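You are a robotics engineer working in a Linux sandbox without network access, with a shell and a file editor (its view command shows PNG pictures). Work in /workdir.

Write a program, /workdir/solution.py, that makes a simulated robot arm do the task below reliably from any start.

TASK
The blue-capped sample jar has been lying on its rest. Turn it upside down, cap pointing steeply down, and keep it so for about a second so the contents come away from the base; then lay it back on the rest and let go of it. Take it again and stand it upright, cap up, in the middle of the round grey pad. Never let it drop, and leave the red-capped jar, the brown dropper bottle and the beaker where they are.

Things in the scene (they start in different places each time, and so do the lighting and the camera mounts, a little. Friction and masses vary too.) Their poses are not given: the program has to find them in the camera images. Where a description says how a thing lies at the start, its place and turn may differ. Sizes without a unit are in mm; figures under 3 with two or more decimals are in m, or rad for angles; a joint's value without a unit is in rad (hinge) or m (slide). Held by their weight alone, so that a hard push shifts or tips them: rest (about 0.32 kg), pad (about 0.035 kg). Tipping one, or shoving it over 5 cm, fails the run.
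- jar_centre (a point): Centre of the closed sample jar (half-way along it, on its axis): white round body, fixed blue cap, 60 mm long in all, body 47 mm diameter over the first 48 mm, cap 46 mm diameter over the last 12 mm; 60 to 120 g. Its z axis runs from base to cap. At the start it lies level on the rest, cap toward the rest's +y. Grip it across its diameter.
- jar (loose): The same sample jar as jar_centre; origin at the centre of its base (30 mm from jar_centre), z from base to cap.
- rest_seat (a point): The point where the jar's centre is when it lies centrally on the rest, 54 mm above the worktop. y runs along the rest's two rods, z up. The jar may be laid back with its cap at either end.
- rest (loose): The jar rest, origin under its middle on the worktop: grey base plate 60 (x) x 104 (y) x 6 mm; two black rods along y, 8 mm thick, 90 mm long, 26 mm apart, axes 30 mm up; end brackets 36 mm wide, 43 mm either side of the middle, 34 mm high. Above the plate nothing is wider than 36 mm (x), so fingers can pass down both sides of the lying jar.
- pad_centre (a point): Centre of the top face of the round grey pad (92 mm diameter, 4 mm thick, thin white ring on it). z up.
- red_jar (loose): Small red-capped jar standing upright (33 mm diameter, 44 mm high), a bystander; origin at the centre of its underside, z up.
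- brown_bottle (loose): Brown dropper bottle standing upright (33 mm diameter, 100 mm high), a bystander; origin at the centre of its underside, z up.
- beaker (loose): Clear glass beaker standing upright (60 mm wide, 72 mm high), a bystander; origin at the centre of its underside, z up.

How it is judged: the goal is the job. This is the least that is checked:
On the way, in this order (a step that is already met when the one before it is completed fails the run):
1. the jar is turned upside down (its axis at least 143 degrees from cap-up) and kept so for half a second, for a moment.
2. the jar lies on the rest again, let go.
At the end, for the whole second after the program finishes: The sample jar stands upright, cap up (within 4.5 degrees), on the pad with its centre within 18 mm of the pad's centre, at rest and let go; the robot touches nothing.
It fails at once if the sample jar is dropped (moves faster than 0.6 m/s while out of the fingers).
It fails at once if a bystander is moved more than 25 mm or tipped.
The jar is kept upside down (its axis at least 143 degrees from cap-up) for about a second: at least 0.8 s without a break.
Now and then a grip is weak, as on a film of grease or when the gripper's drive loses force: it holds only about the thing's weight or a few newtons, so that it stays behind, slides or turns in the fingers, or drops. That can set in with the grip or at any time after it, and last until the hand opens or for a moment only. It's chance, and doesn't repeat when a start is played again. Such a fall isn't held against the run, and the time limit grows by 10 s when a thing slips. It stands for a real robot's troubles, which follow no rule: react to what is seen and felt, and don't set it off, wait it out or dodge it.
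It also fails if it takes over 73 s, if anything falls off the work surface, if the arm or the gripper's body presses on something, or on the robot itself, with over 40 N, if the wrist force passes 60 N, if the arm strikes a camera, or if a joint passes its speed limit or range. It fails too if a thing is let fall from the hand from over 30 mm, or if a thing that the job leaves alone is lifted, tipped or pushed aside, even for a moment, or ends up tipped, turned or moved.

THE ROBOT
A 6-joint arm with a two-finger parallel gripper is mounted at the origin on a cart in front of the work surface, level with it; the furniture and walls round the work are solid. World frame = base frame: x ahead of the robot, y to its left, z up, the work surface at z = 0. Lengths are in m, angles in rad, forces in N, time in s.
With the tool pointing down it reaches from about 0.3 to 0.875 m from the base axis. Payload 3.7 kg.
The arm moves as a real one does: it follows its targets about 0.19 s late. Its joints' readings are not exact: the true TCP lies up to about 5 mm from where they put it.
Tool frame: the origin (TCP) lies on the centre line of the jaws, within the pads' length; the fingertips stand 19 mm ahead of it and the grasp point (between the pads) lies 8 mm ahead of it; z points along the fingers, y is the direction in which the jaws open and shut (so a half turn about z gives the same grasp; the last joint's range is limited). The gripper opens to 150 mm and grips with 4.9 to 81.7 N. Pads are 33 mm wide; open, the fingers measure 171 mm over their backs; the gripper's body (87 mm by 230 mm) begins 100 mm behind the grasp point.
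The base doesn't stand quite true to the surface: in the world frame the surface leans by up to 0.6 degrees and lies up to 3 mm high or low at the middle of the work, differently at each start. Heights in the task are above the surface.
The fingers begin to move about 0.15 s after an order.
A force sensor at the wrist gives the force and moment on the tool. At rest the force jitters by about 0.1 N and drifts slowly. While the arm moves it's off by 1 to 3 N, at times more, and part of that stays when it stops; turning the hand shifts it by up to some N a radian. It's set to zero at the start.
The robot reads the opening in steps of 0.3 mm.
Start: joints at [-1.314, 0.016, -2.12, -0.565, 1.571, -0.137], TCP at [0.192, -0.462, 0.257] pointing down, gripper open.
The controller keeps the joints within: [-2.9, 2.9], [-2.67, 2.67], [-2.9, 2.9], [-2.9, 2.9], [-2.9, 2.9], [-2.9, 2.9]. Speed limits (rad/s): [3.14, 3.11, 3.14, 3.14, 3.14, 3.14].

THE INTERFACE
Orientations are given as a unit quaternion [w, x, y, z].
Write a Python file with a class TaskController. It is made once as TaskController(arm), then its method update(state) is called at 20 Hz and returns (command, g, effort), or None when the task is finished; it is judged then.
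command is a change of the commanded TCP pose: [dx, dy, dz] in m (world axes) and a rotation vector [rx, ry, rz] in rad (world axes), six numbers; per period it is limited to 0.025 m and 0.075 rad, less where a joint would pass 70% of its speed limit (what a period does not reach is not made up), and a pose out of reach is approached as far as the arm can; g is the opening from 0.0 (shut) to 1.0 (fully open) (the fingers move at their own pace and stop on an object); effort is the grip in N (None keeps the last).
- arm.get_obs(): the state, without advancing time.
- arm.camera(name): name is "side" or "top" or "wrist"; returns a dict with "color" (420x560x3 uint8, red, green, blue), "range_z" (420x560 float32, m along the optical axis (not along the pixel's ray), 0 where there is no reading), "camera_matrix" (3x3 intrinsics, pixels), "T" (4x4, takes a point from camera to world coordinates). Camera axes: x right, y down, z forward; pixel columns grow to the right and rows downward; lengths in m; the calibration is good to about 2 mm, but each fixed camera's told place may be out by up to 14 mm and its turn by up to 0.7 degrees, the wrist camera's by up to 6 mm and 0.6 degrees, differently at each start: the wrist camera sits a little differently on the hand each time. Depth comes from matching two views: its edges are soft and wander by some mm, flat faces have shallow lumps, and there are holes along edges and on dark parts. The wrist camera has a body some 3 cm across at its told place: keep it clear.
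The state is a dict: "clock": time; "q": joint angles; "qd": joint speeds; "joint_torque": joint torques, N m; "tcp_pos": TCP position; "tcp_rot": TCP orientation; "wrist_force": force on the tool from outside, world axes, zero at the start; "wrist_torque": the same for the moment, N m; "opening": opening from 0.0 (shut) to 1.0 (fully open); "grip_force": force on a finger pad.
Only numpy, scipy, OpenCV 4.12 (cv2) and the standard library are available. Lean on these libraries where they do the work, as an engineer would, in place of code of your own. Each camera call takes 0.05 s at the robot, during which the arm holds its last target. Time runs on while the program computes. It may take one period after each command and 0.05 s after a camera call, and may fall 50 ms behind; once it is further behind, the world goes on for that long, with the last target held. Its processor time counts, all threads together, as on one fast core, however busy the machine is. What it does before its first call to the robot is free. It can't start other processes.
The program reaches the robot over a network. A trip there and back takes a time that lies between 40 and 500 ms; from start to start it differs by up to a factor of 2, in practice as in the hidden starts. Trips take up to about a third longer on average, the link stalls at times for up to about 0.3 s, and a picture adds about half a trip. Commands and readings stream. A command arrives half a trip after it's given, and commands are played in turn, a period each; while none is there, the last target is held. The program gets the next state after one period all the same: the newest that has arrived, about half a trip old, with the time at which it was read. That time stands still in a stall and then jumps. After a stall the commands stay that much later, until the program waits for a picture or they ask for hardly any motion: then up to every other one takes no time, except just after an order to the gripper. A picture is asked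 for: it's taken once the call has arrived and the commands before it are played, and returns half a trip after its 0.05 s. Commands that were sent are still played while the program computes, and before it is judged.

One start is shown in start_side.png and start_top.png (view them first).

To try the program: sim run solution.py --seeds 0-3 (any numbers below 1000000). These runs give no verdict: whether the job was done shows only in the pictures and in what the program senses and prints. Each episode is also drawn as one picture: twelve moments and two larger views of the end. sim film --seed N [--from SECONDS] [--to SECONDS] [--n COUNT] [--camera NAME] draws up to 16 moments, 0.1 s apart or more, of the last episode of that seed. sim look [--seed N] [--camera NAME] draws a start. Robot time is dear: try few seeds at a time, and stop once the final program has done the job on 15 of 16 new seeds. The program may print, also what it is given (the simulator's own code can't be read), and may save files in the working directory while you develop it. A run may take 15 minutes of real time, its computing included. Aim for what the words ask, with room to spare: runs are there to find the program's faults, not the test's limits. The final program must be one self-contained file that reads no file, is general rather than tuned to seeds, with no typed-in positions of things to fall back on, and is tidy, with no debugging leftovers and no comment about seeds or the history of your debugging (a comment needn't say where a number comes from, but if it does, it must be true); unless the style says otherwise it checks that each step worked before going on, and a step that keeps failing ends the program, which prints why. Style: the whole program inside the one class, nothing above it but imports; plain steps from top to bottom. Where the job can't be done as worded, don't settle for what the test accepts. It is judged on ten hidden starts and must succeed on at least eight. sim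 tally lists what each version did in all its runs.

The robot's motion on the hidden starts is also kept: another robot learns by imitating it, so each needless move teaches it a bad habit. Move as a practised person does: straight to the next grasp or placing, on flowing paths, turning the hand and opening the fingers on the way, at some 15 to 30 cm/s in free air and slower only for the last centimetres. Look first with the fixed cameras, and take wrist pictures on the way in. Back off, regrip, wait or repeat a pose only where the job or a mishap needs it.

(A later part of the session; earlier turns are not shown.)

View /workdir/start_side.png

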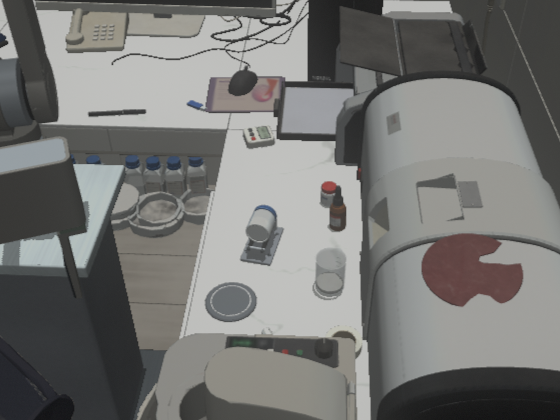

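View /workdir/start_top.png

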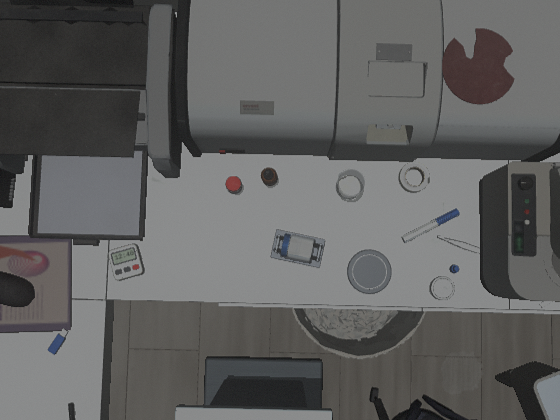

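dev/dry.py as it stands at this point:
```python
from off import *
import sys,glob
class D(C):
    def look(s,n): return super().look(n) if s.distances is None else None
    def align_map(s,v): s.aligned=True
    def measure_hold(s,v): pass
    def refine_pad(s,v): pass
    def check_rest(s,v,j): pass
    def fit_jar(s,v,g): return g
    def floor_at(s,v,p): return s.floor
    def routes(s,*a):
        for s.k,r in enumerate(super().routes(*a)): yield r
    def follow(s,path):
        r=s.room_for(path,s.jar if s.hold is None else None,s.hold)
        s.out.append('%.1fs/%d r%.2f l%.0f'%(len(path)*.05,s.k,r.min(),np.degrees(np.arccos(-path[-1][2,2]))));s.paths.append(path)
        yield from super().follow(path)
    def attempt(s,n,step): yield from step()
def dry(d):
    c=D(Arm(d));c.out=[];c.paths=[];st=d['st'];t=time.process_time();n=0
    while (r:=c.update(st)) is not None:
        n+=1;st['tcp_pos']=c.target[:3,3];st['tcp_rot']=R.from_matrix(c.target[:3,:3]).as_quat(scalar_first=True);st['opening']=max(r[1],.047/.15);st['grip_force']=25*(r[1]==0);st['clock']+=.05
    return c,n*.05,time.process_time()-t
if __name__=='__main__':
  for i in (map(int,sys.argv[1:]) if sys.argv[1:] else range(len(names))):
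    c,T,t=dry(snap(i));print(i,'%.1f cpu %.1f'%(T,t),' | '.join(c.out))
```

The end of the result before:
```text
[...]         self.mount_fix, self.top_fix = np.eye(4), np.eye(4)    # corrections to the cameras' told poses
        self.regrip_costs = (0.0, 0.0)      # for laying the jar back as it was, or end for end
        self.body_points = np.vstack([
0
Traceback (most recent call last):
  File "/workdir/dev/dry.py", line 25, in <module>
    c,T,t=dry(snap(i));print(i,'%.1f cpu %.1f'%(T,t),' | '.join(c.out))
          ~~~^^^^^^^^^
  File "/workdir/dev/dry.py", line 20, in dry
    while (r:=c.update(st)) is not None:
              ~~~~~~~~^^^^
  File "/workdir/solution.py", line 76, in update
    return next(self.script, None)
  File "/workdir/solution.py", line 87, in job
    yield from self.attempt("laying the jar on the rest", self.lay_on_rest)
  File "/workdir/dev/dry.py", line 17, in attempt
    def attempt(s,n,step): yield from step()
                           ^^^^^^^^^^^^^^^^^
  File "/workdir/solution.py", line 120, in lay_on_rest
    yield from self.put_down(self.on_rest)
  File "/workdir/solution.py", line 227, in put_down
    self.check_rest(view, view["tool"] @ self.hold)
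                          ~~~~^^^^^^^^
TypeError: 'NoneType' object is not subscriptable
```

```bash
cd /workdir; export OMP_NUM_THREADS=1 OPENBLAS_NUM_THREADS=1; sed -i "s/s.distances is None else None/s.distances is None else {'tool':s.target}/" dev/dry.py; python3 dev/dry.py > /tmp/dry.txt; grep -c Done /tmp/dry.txt; grep -v Done /tmp/dry.txt| awk '{m=9;for(i=1;i<=NF;i++) if($i~/^r/){v=substr($i,2)+0; if(v<m)m=v}; if(m<0.6||$2>16.3||NF<10) print}'
```

```text
64
4 17.2 cpu 1.0 2.5s/0 r2.08 l40 | 1.1s/0 r2.08 l40 | 1.9s/0 r2.08 l40 | 1.6s/0 r2.08 l40 | 0.9s/0 r2.08 l40 | 2.1s/5 r1.79 l55 | 0.8s/0 r2.01 l55 | 3.6s/0 r0.78 l35 | 0.8s/0 r0.72 l35 | 0.9s/0 r0.72 l35
8 16.5 cpu 0.9 2.9s/0 r2.08 l30 | 1.1s/0 r0.95 l30 | 1.9s/7 r0.95 l50 | 1.6s/7 r1.18 l30 | 0.8s/0 r0.95 l30 | 2.0s/14 r0.93 l55 | 0.8s/0 r1.42 l55 | 2.7s/3 r1.05 l35 | 0.8s/0 r0.96 l35 | 0.9s/0 r0.97 l35
15 15.4 cpu 1.3 2.6s/0 r1.63 l35 | 1.1s/0 r0.57 l35 | 1.9s/0 r0.57 l46 | 1.6s/1 r0.80 l35 | 0.8s/0 r0.57 l35 | 1.6s/1 r0.51 l33 | 0.8s/0 r0.59 l33 | 2.1s/0 r0.59 l60 | 1.0s/0 r1.04 l60 | 0.9s/0 r1.05 l60
23 17.4 cpu 1.0 2.9s/0 r1.85 l40 | 1.1s/0 r1.00 l40 | 1.9s/1 r0.92 l42 | 1.7s/1 r0.93 l40 | 0.8s/0 r1.00 l40 | 3.3s/5 r1.00 l28 | 0.8s/0 r1.05 l28 | 2.1s/0 r0.92 l70 | 0.8s/0 r1.41 l70 | 0.9s/0 r1.42 l70
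28 16.7 cpu 0.9 2.8s/11 r1.33 l35 | 1.1s/0 r2.08 l35 | 1.9s/0 r2.08 l47 | 1.6s/0 r1.70 l35 | 0.9s/0 r1.71 l35 | 2.4s/15 r1.56 l65 | 0.8s/0 r1.38 l65 | 2.4s/2 r0.86 l25 | 0.8s/0 r0.93 l25 | 0.9s/0 r0.93 l25
36 17.4 cpu 1.3 2.8s/0 r1.72 l31 | 1.1s/0 r1.03 l31 | 1.9s/0 r0.87 l52 | 1.6s/0 r0.87 l31 | 0.8s/0 r0.92 l31 | 3.2s/5 r1.02 l25 | 0.8s/0 r0.94 l25 | 2.4s/0 r0.94 l70 | 0.8s/0 r1.33 l70 | 0.9s/0 r1.33 l70
55 14.9 cpu 1.2 2.0s/0 r2.08 l30 | 1.1s/0 r0.67 l35 | 1.9s/1 r0.67 l45 | 1.6s/1 r0.87 l35 | 0.8s/0 r0.67 l35 | 1.9s/5 r0.57 l45 | 0.8s/0 r0.70 l45 | 2.0s/0 r0.70 l45 | 0.9s/0 r2.08 l45 | 0.9s/0 r2.08 l45
63 14.8 cpu 1.2 1.9s/0 r2.08 l31 | 1.1s/0 r0.61 l31 | 1.9s/0 r0.61 l50 | 1.7s/1 r0.97 l31 | 0.8s/0 r0.61 l31 | 1.8s/6 r0.61 l40 | 0.8s/0 r0.57 l40 | 2.0s/0 r0.58 l50 | 0.8s/0 r1.06 l50 | 0.9s/0 r1.07 l50
```

```bash
cd /workdir; md5sum solution.py; sim run solution.py --seeds 1000-1007 | tee /tmp/a.txt
```

```text
7e822e27230b8424e6de9cd236efd29a  solution.py
seed 1000: ran (20.34 s, 0.52 s of it while the program computed)
  peaks (forces smoothed over 0.04 s; joint_speed as a share of its limit): {'wrist_N': 8.65, 'joint_speed': 0.38}
  printed:
    Done: the jar stands on the pad.
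seed 1001: ran (21.07 s, 0.67 s of it while the program computed)
  peaks (forces smoothed over 0.04 s; joint_speed as a share of its limit): {'wrist_N': 2.83, 'joint_speed': 0.58}
  printed:
    Done: the jar stands on the pad.
seed 1002: ran (19.72 s, 0.57 s of it while the program computed)
  peaks (forces smoothed over 0.04 s; joint_speed as a share of its limit): {'wrist_N': 5.65, 'joint_speed': 0.53}
  printed:
    Done: the jar stands on the pad.
seed 1003: ran (20.47 s, 0.57 s of it while the program computed)
  peaks (forces smoothed over 0.04 s; joint_speed as a share of its limit): {'wrist_N': 5.87, 'joint_speed': 0.36}
  printed:
    Done: the jar stands on the pad.
seed 1004: ran (20.12 s, 0.56 s of it while the program computed)
  peaks (forces smoothed over 0.04 s; joint_speed as a share of its limit): {'wrist_N': 2.86, 'joint_speed': 0.35}
  printed:
    Done: the jar stands on the pad.
seed 1005: ran (20.82 s, 1.07 s of it while the program computed)
  peaks (forces smoothed over 0.04 s; joint_speed as a share of its limit): {'wrist_N': 2.24, 'joint_speed': 0.43}
  printed:
    Done: the jar stands on the pad.
seed 1006: ran (20.82 s, 0.83 s of it while the program computed)
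  peaks (forces smoothed over 0.04 s; joint_speed as a share of its limit): {'wrist_N': 13.01, 'joint_speed': 0.47}
  printed:
    Done: the jar stands on the pad.
seed 1007: ran (22.27 s, 0.86 s of it while the program computed)
  peaks (forces smoothed over 0.04 s; joint_speed as a share of its limit): {'wrist_N': 6.2, 'joint_speed': 0.5}
  printed:
    Done: the jar stands on the pad.
seed 1000 drawn, picture: /workdir/pics/film_101_1000.png
seed 1001 drawn, picture: /workdir/pics/film_101_1001.png
seed 1002 drawn, picture: /workdir/pics/film_101_1002.png
seed 1003 drawn, picture: /workdir/pics/film_101_1003.png
seed 1004 drawn, picture: /workdir/pics/film_101_1004.png
seed 1005 drawn, picture: /workdir/pics/film_101_1005.png
seed 1006 drawn, picture: /workdir/pics/film_101_1006.png
seed 1007 drawn, picture: /workdir/pics/film_101_1007.png
8 run
```

```bash
cd /workdir; sim run solution.py --seeds 1008-1015 | tee /tmp/b.txt | grep -v drawn; python3 - <<'E'
import cv2,numpy as np,re,subprocess
fs=re.findall(r'picture: (\S+)',open('/tmp/a.txt').read()+open('/tmp/b.txt').read())
W=[];D=[]
for f in fs:
    im=cv2.imread(f);s=f.split('_')[-1][:-4]
    w=cv2.resize(im[675:1125,0:600],(480,360));cv2.putText(w,s,(5,350),0,.8,(0,255,255),2);W.append(w)
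    p=subprocess.run(['sim','look','--seed',s,'--camera','top'],capture_output=True,text=True).stdout.split()[-1]
    a=cv2.resize(cv2.imread(p),(600,450));b=im[675:1125,600:]
    f=lambda x:cv2.normalize(x[125:325,150:470],None,0,255,cv2.NORM_MINMAX)
    d=np.hstack([f(a),f(b)]);cv2.putText(d,s,(5,190),0,.7,(0,255,255),2);D.append(d)
g=lambda L,n:np.vstack([np.hstack((L+[L[0]*0]*n)[i:i+n]) for i in range(0,len(L),n)])
cv2.imwrite('m.png',g(W,4));cv2.imwrite('m2.png',g(D,3))
E
```

View /workdir/m.png

View /workdir/m2.png

```text
seed 1008: ran (21.14 s, 0.45 s of it while the program computed)
  peaks (forces smoothed over 0.04 s; joint_speed as a share of its limit): {'wrist_N': 3.02, 'joint_speed': 0.59}
  printed:
    Done: the jar stands on the pad.
seed 1009: ran (21.6 s, 0.78 s of it while the program computed)
  peaks (forces smoothed over 0.04 s; joint_speed as a share of its limit): {'wrist_N': 6.22, 'joint_speed': 0.38}
  printed:
    Done: the jar stands on the pad.
seed 1010: ran (19.6 s, 0.45 s of it while the program computed)
  peaks (forces smoothed over 0.04 s; joint_speed as a share of its limit): {'wrist_N': 7.44, 'joint_speed': 0.43}
  printed:
    Done: the jar stands on the pad.
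seed 1011: ran (19.58 s, 0.69 s of it while the program computed)
  peaks (forces smoothed over 0.04 s; joint_speed as a share of its limit): {'wrist_N': 6.97, 'joint_speed': 0.39}
  printed:
    Done: the jar stands on the pad.
seed 1012: ran (20.0 s, 0.44 s of it while the program computed)
  peaks (forces smoothed over 0.04 s; joint_speed as a share of its limit): {'wrist_N': 10.25, 'joint_speed': 0.49}
  printed:
    Done: the jar stands on the pad.
seed 1013: ran (20.52 s, 0.78 s of it while the program computed)
  peaks (forces smoothed over 0.04 s; joint_speed as a share of its limit): {'wrist_N': 8.26, 'joint_speed': 0.39}
  printed:
    Done: the jar stands on the pad.
seed 1014: ran (20.68 s, 0.63 s of it while the program computed)
  peaks (forces smoothed over 0.04 s; joint_speed as a share of its limit): {'wrist_N': 4.69, 'joint_speed': 0.58}
  printed:
    Done: the jar stands on the pad.
seed 1015: ran (20.13 s, 0.81 s of it while the program computed)
  peaks (forces smoothed over 0.04 s; joint_speed as a share of its limit): {'wrist_N': 3.47, 'joint_speed': 0.41}
  printed:
    Done: the jar stands on the pad.
8 run
```

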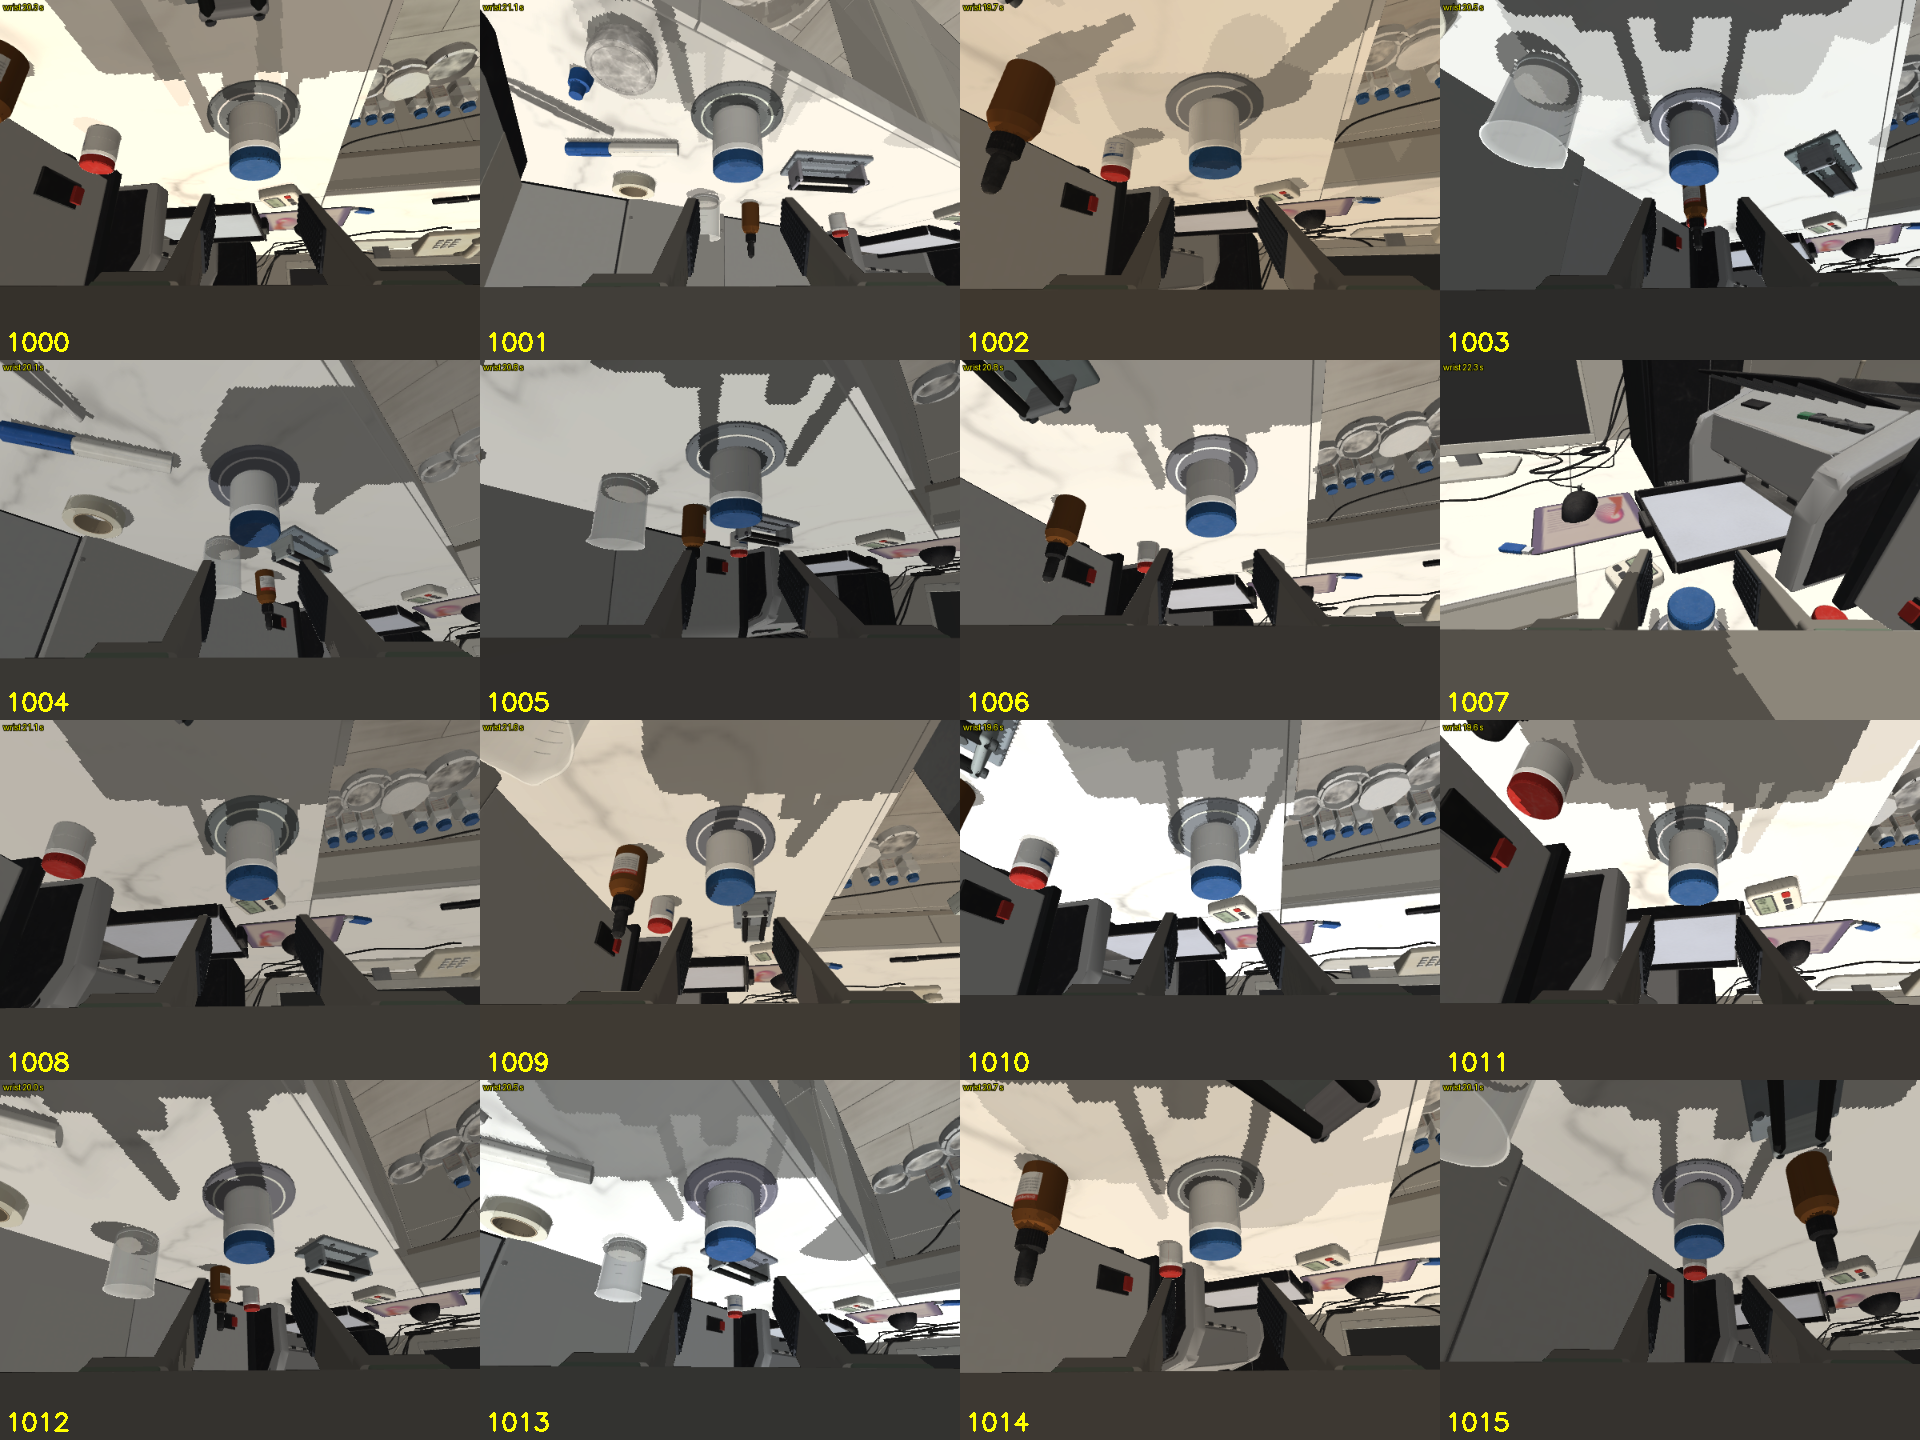

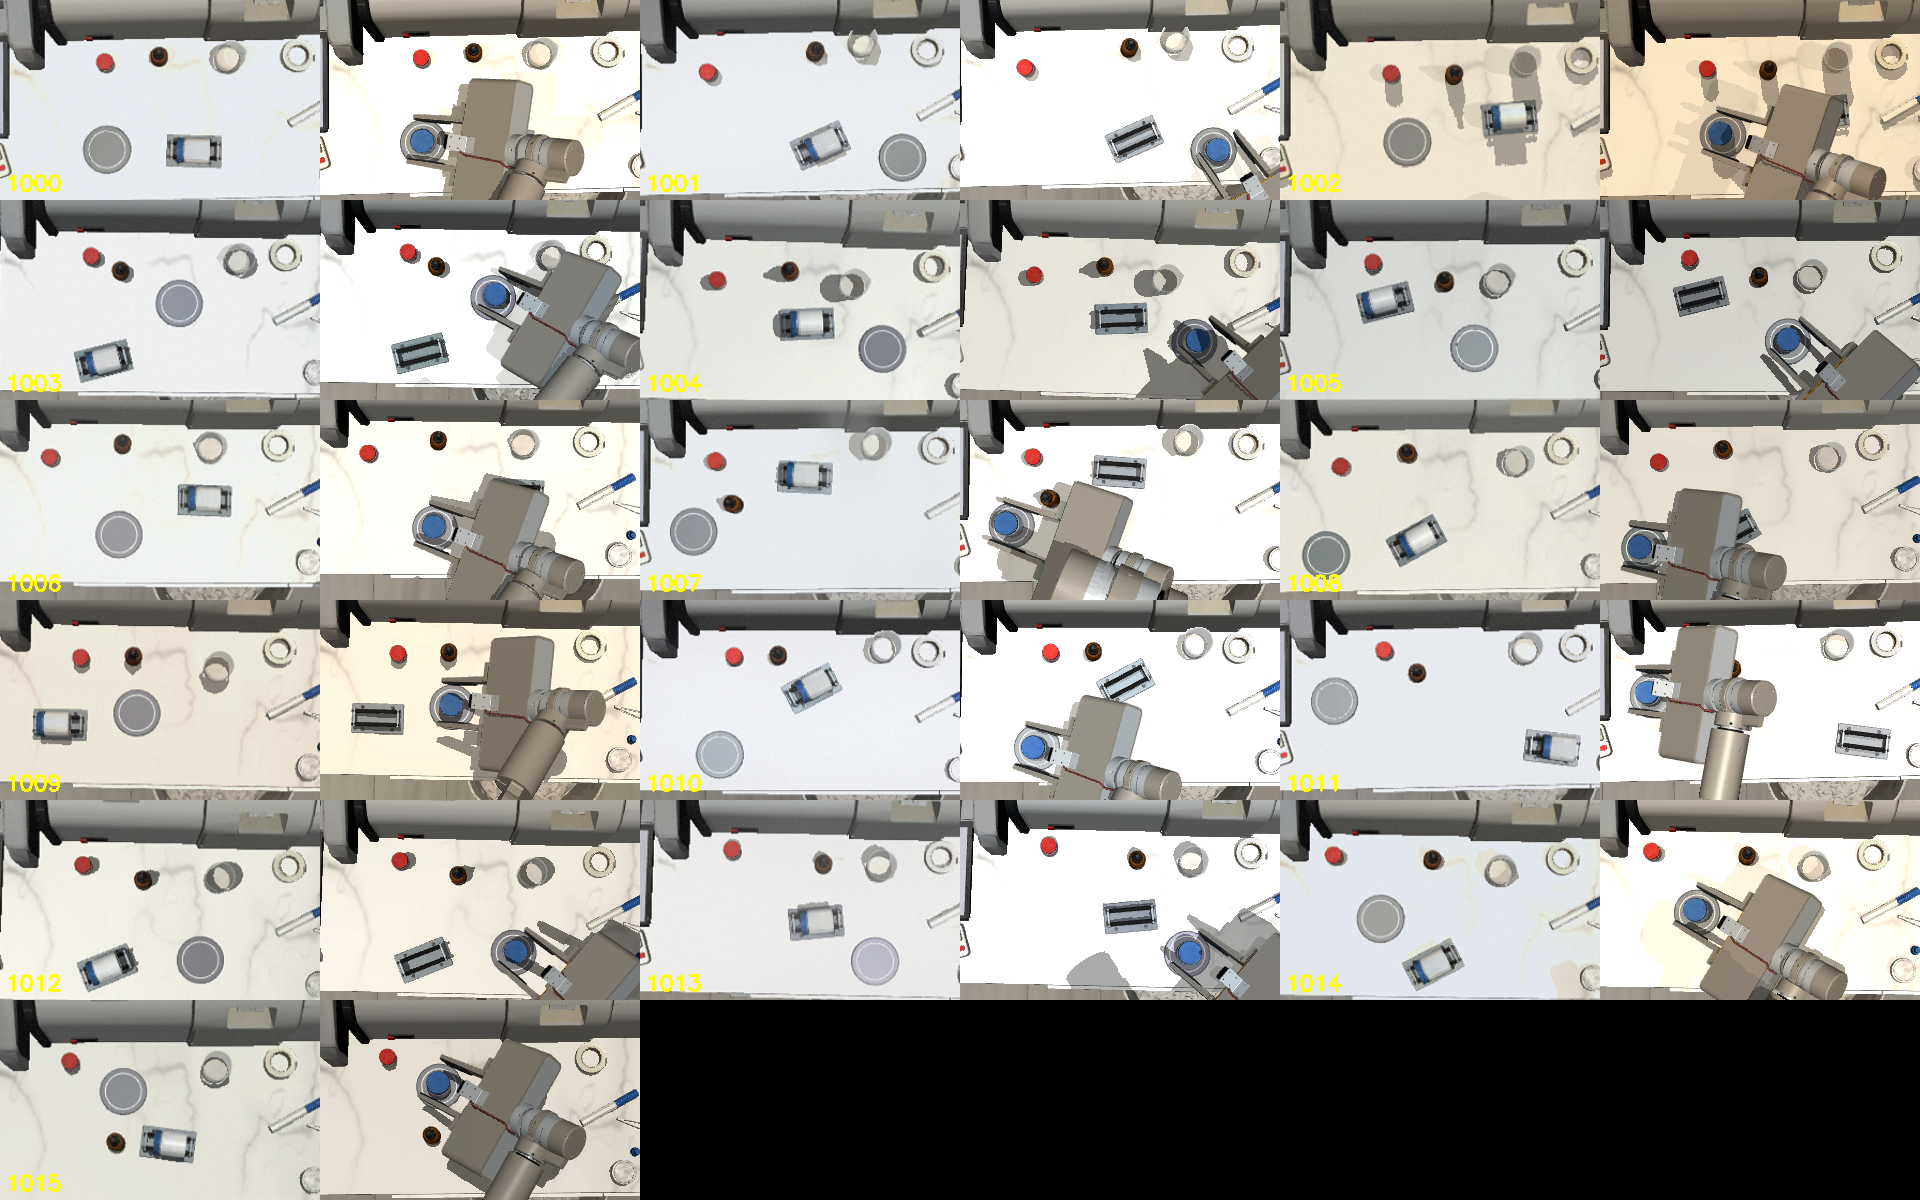

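```bash
cd /workdir; sim film --seed 1004 --from 5.2 --to 8.95 --n 16 --camera side; sim tally | tail -30; md5sum solution.py; grep -n -i "seed\|debug\|pickle\|open(" solution.py; rm -f m.png m2.png m3.png
```

```text
picture: /workdir/pics/part_2_1004.png
versions 1-3: 66 runs
version 4, dev/t.py: 1 runs, on seeds 3; peak wrist force 0 N, highest fall 0 mm, largest shift of a thing to be left alone 0 mm
version 5, dev/t.py: 1 runs, on seeds 3; peak wrist force 0 N, highest fall 0 mm, largest shift of a thing to be left alone 0 mm
version 6, dev/t.py: 1 runs, on seeds 3; peak wrist force 2 N, highest fall 0 mm, largest shift of a thing to be left alone 0 mm
version 7, dev/t.py: 4 runs, on seeds 1,4,14-15; peak wrist force 7 N, highest fall 0 mm, largest shift of a thing to be left alone 0 mm
version 8, dev/t.py: 8 runs, on seeds 8,16,23,26,28,49,55,63; peak wrist force 8 N, highest fall 0 mm, largest shift of a thing to be left alone 0 mm
version 9, dev/r.py: 1 runs, on seeds 13; peak wrist force 4 N, highest fall 0 mm, largest shift of a thing to be left alone 0 mm
version 10, dev/r.py: 1 runs, on seeds 7; peak wrist force 7 N, highest fall 1 mm, largest shift of a thing to be left alone 0 mm
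version 11, dev/r.py: 1 runs, on seeds 9; peak wrist force 22 N, highest fall 0 mm, largest shift of a thing to be left alone 0 mm
version 12, dev/r.py: 1 runs, on seeds 25; peak wrist force 5 N, highest fall 39 mm, largest shift of a thing to be left alone 0 mm
version 13, dev/r.py: 4 runs, on seeds 9,25,30,44; peak wrist force 15 N, highest fall 27 mm, largest shift of a thing to be left alone 0 mm
version 14, dev/r.py: 4 runs, on seeds 9,19,37,44; peak wrist force 17 N, highest fall 31 mm, largest shift of a thing to be left alone 0 mm
version 15, solution.py as it stands: 16 runs, on seeds 1000-1015; peak wrist force 13 N, highest fall 0 mm, largest shift of a thing to be left alone 0 mm
7e822e27230b8424e6de9cd236efd29a  solution.py
```

View /workdir/pics/part_2_1004.png

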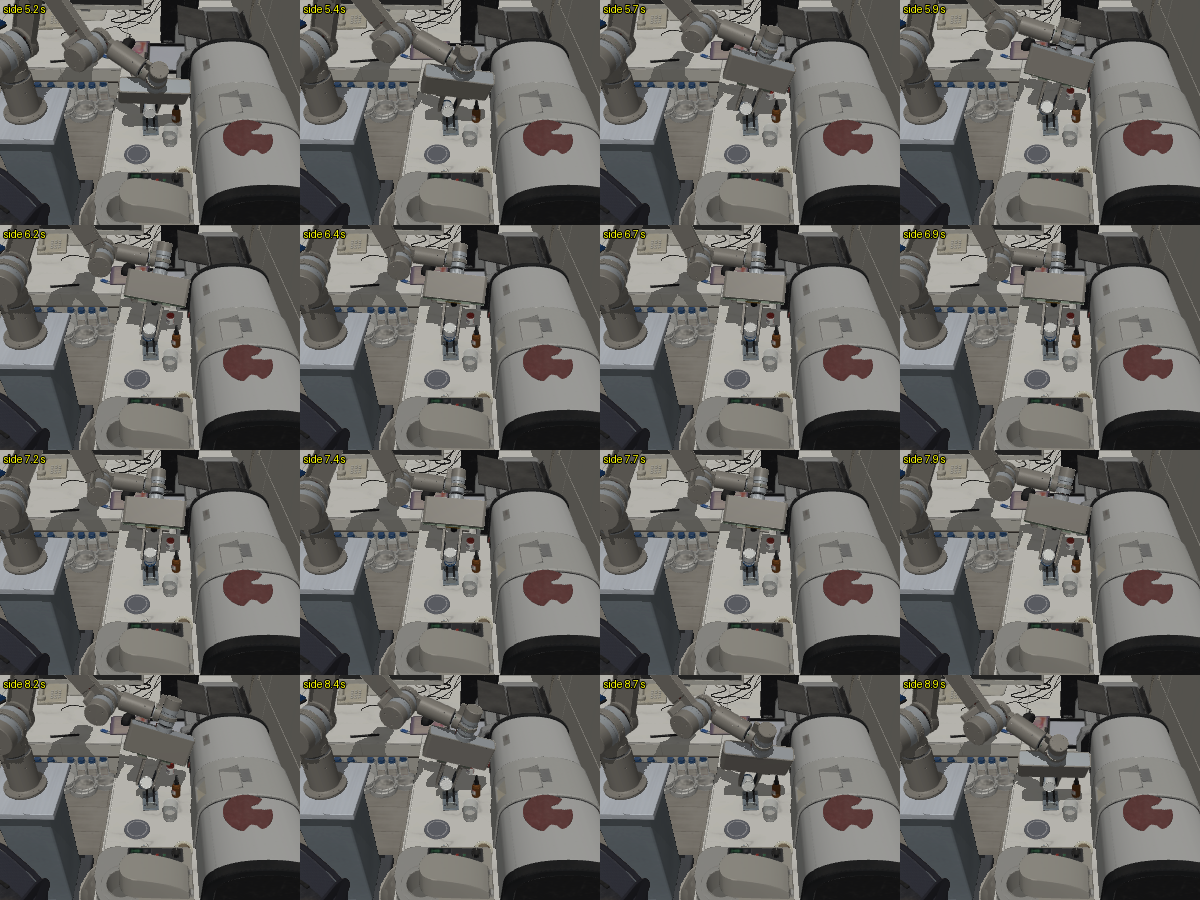

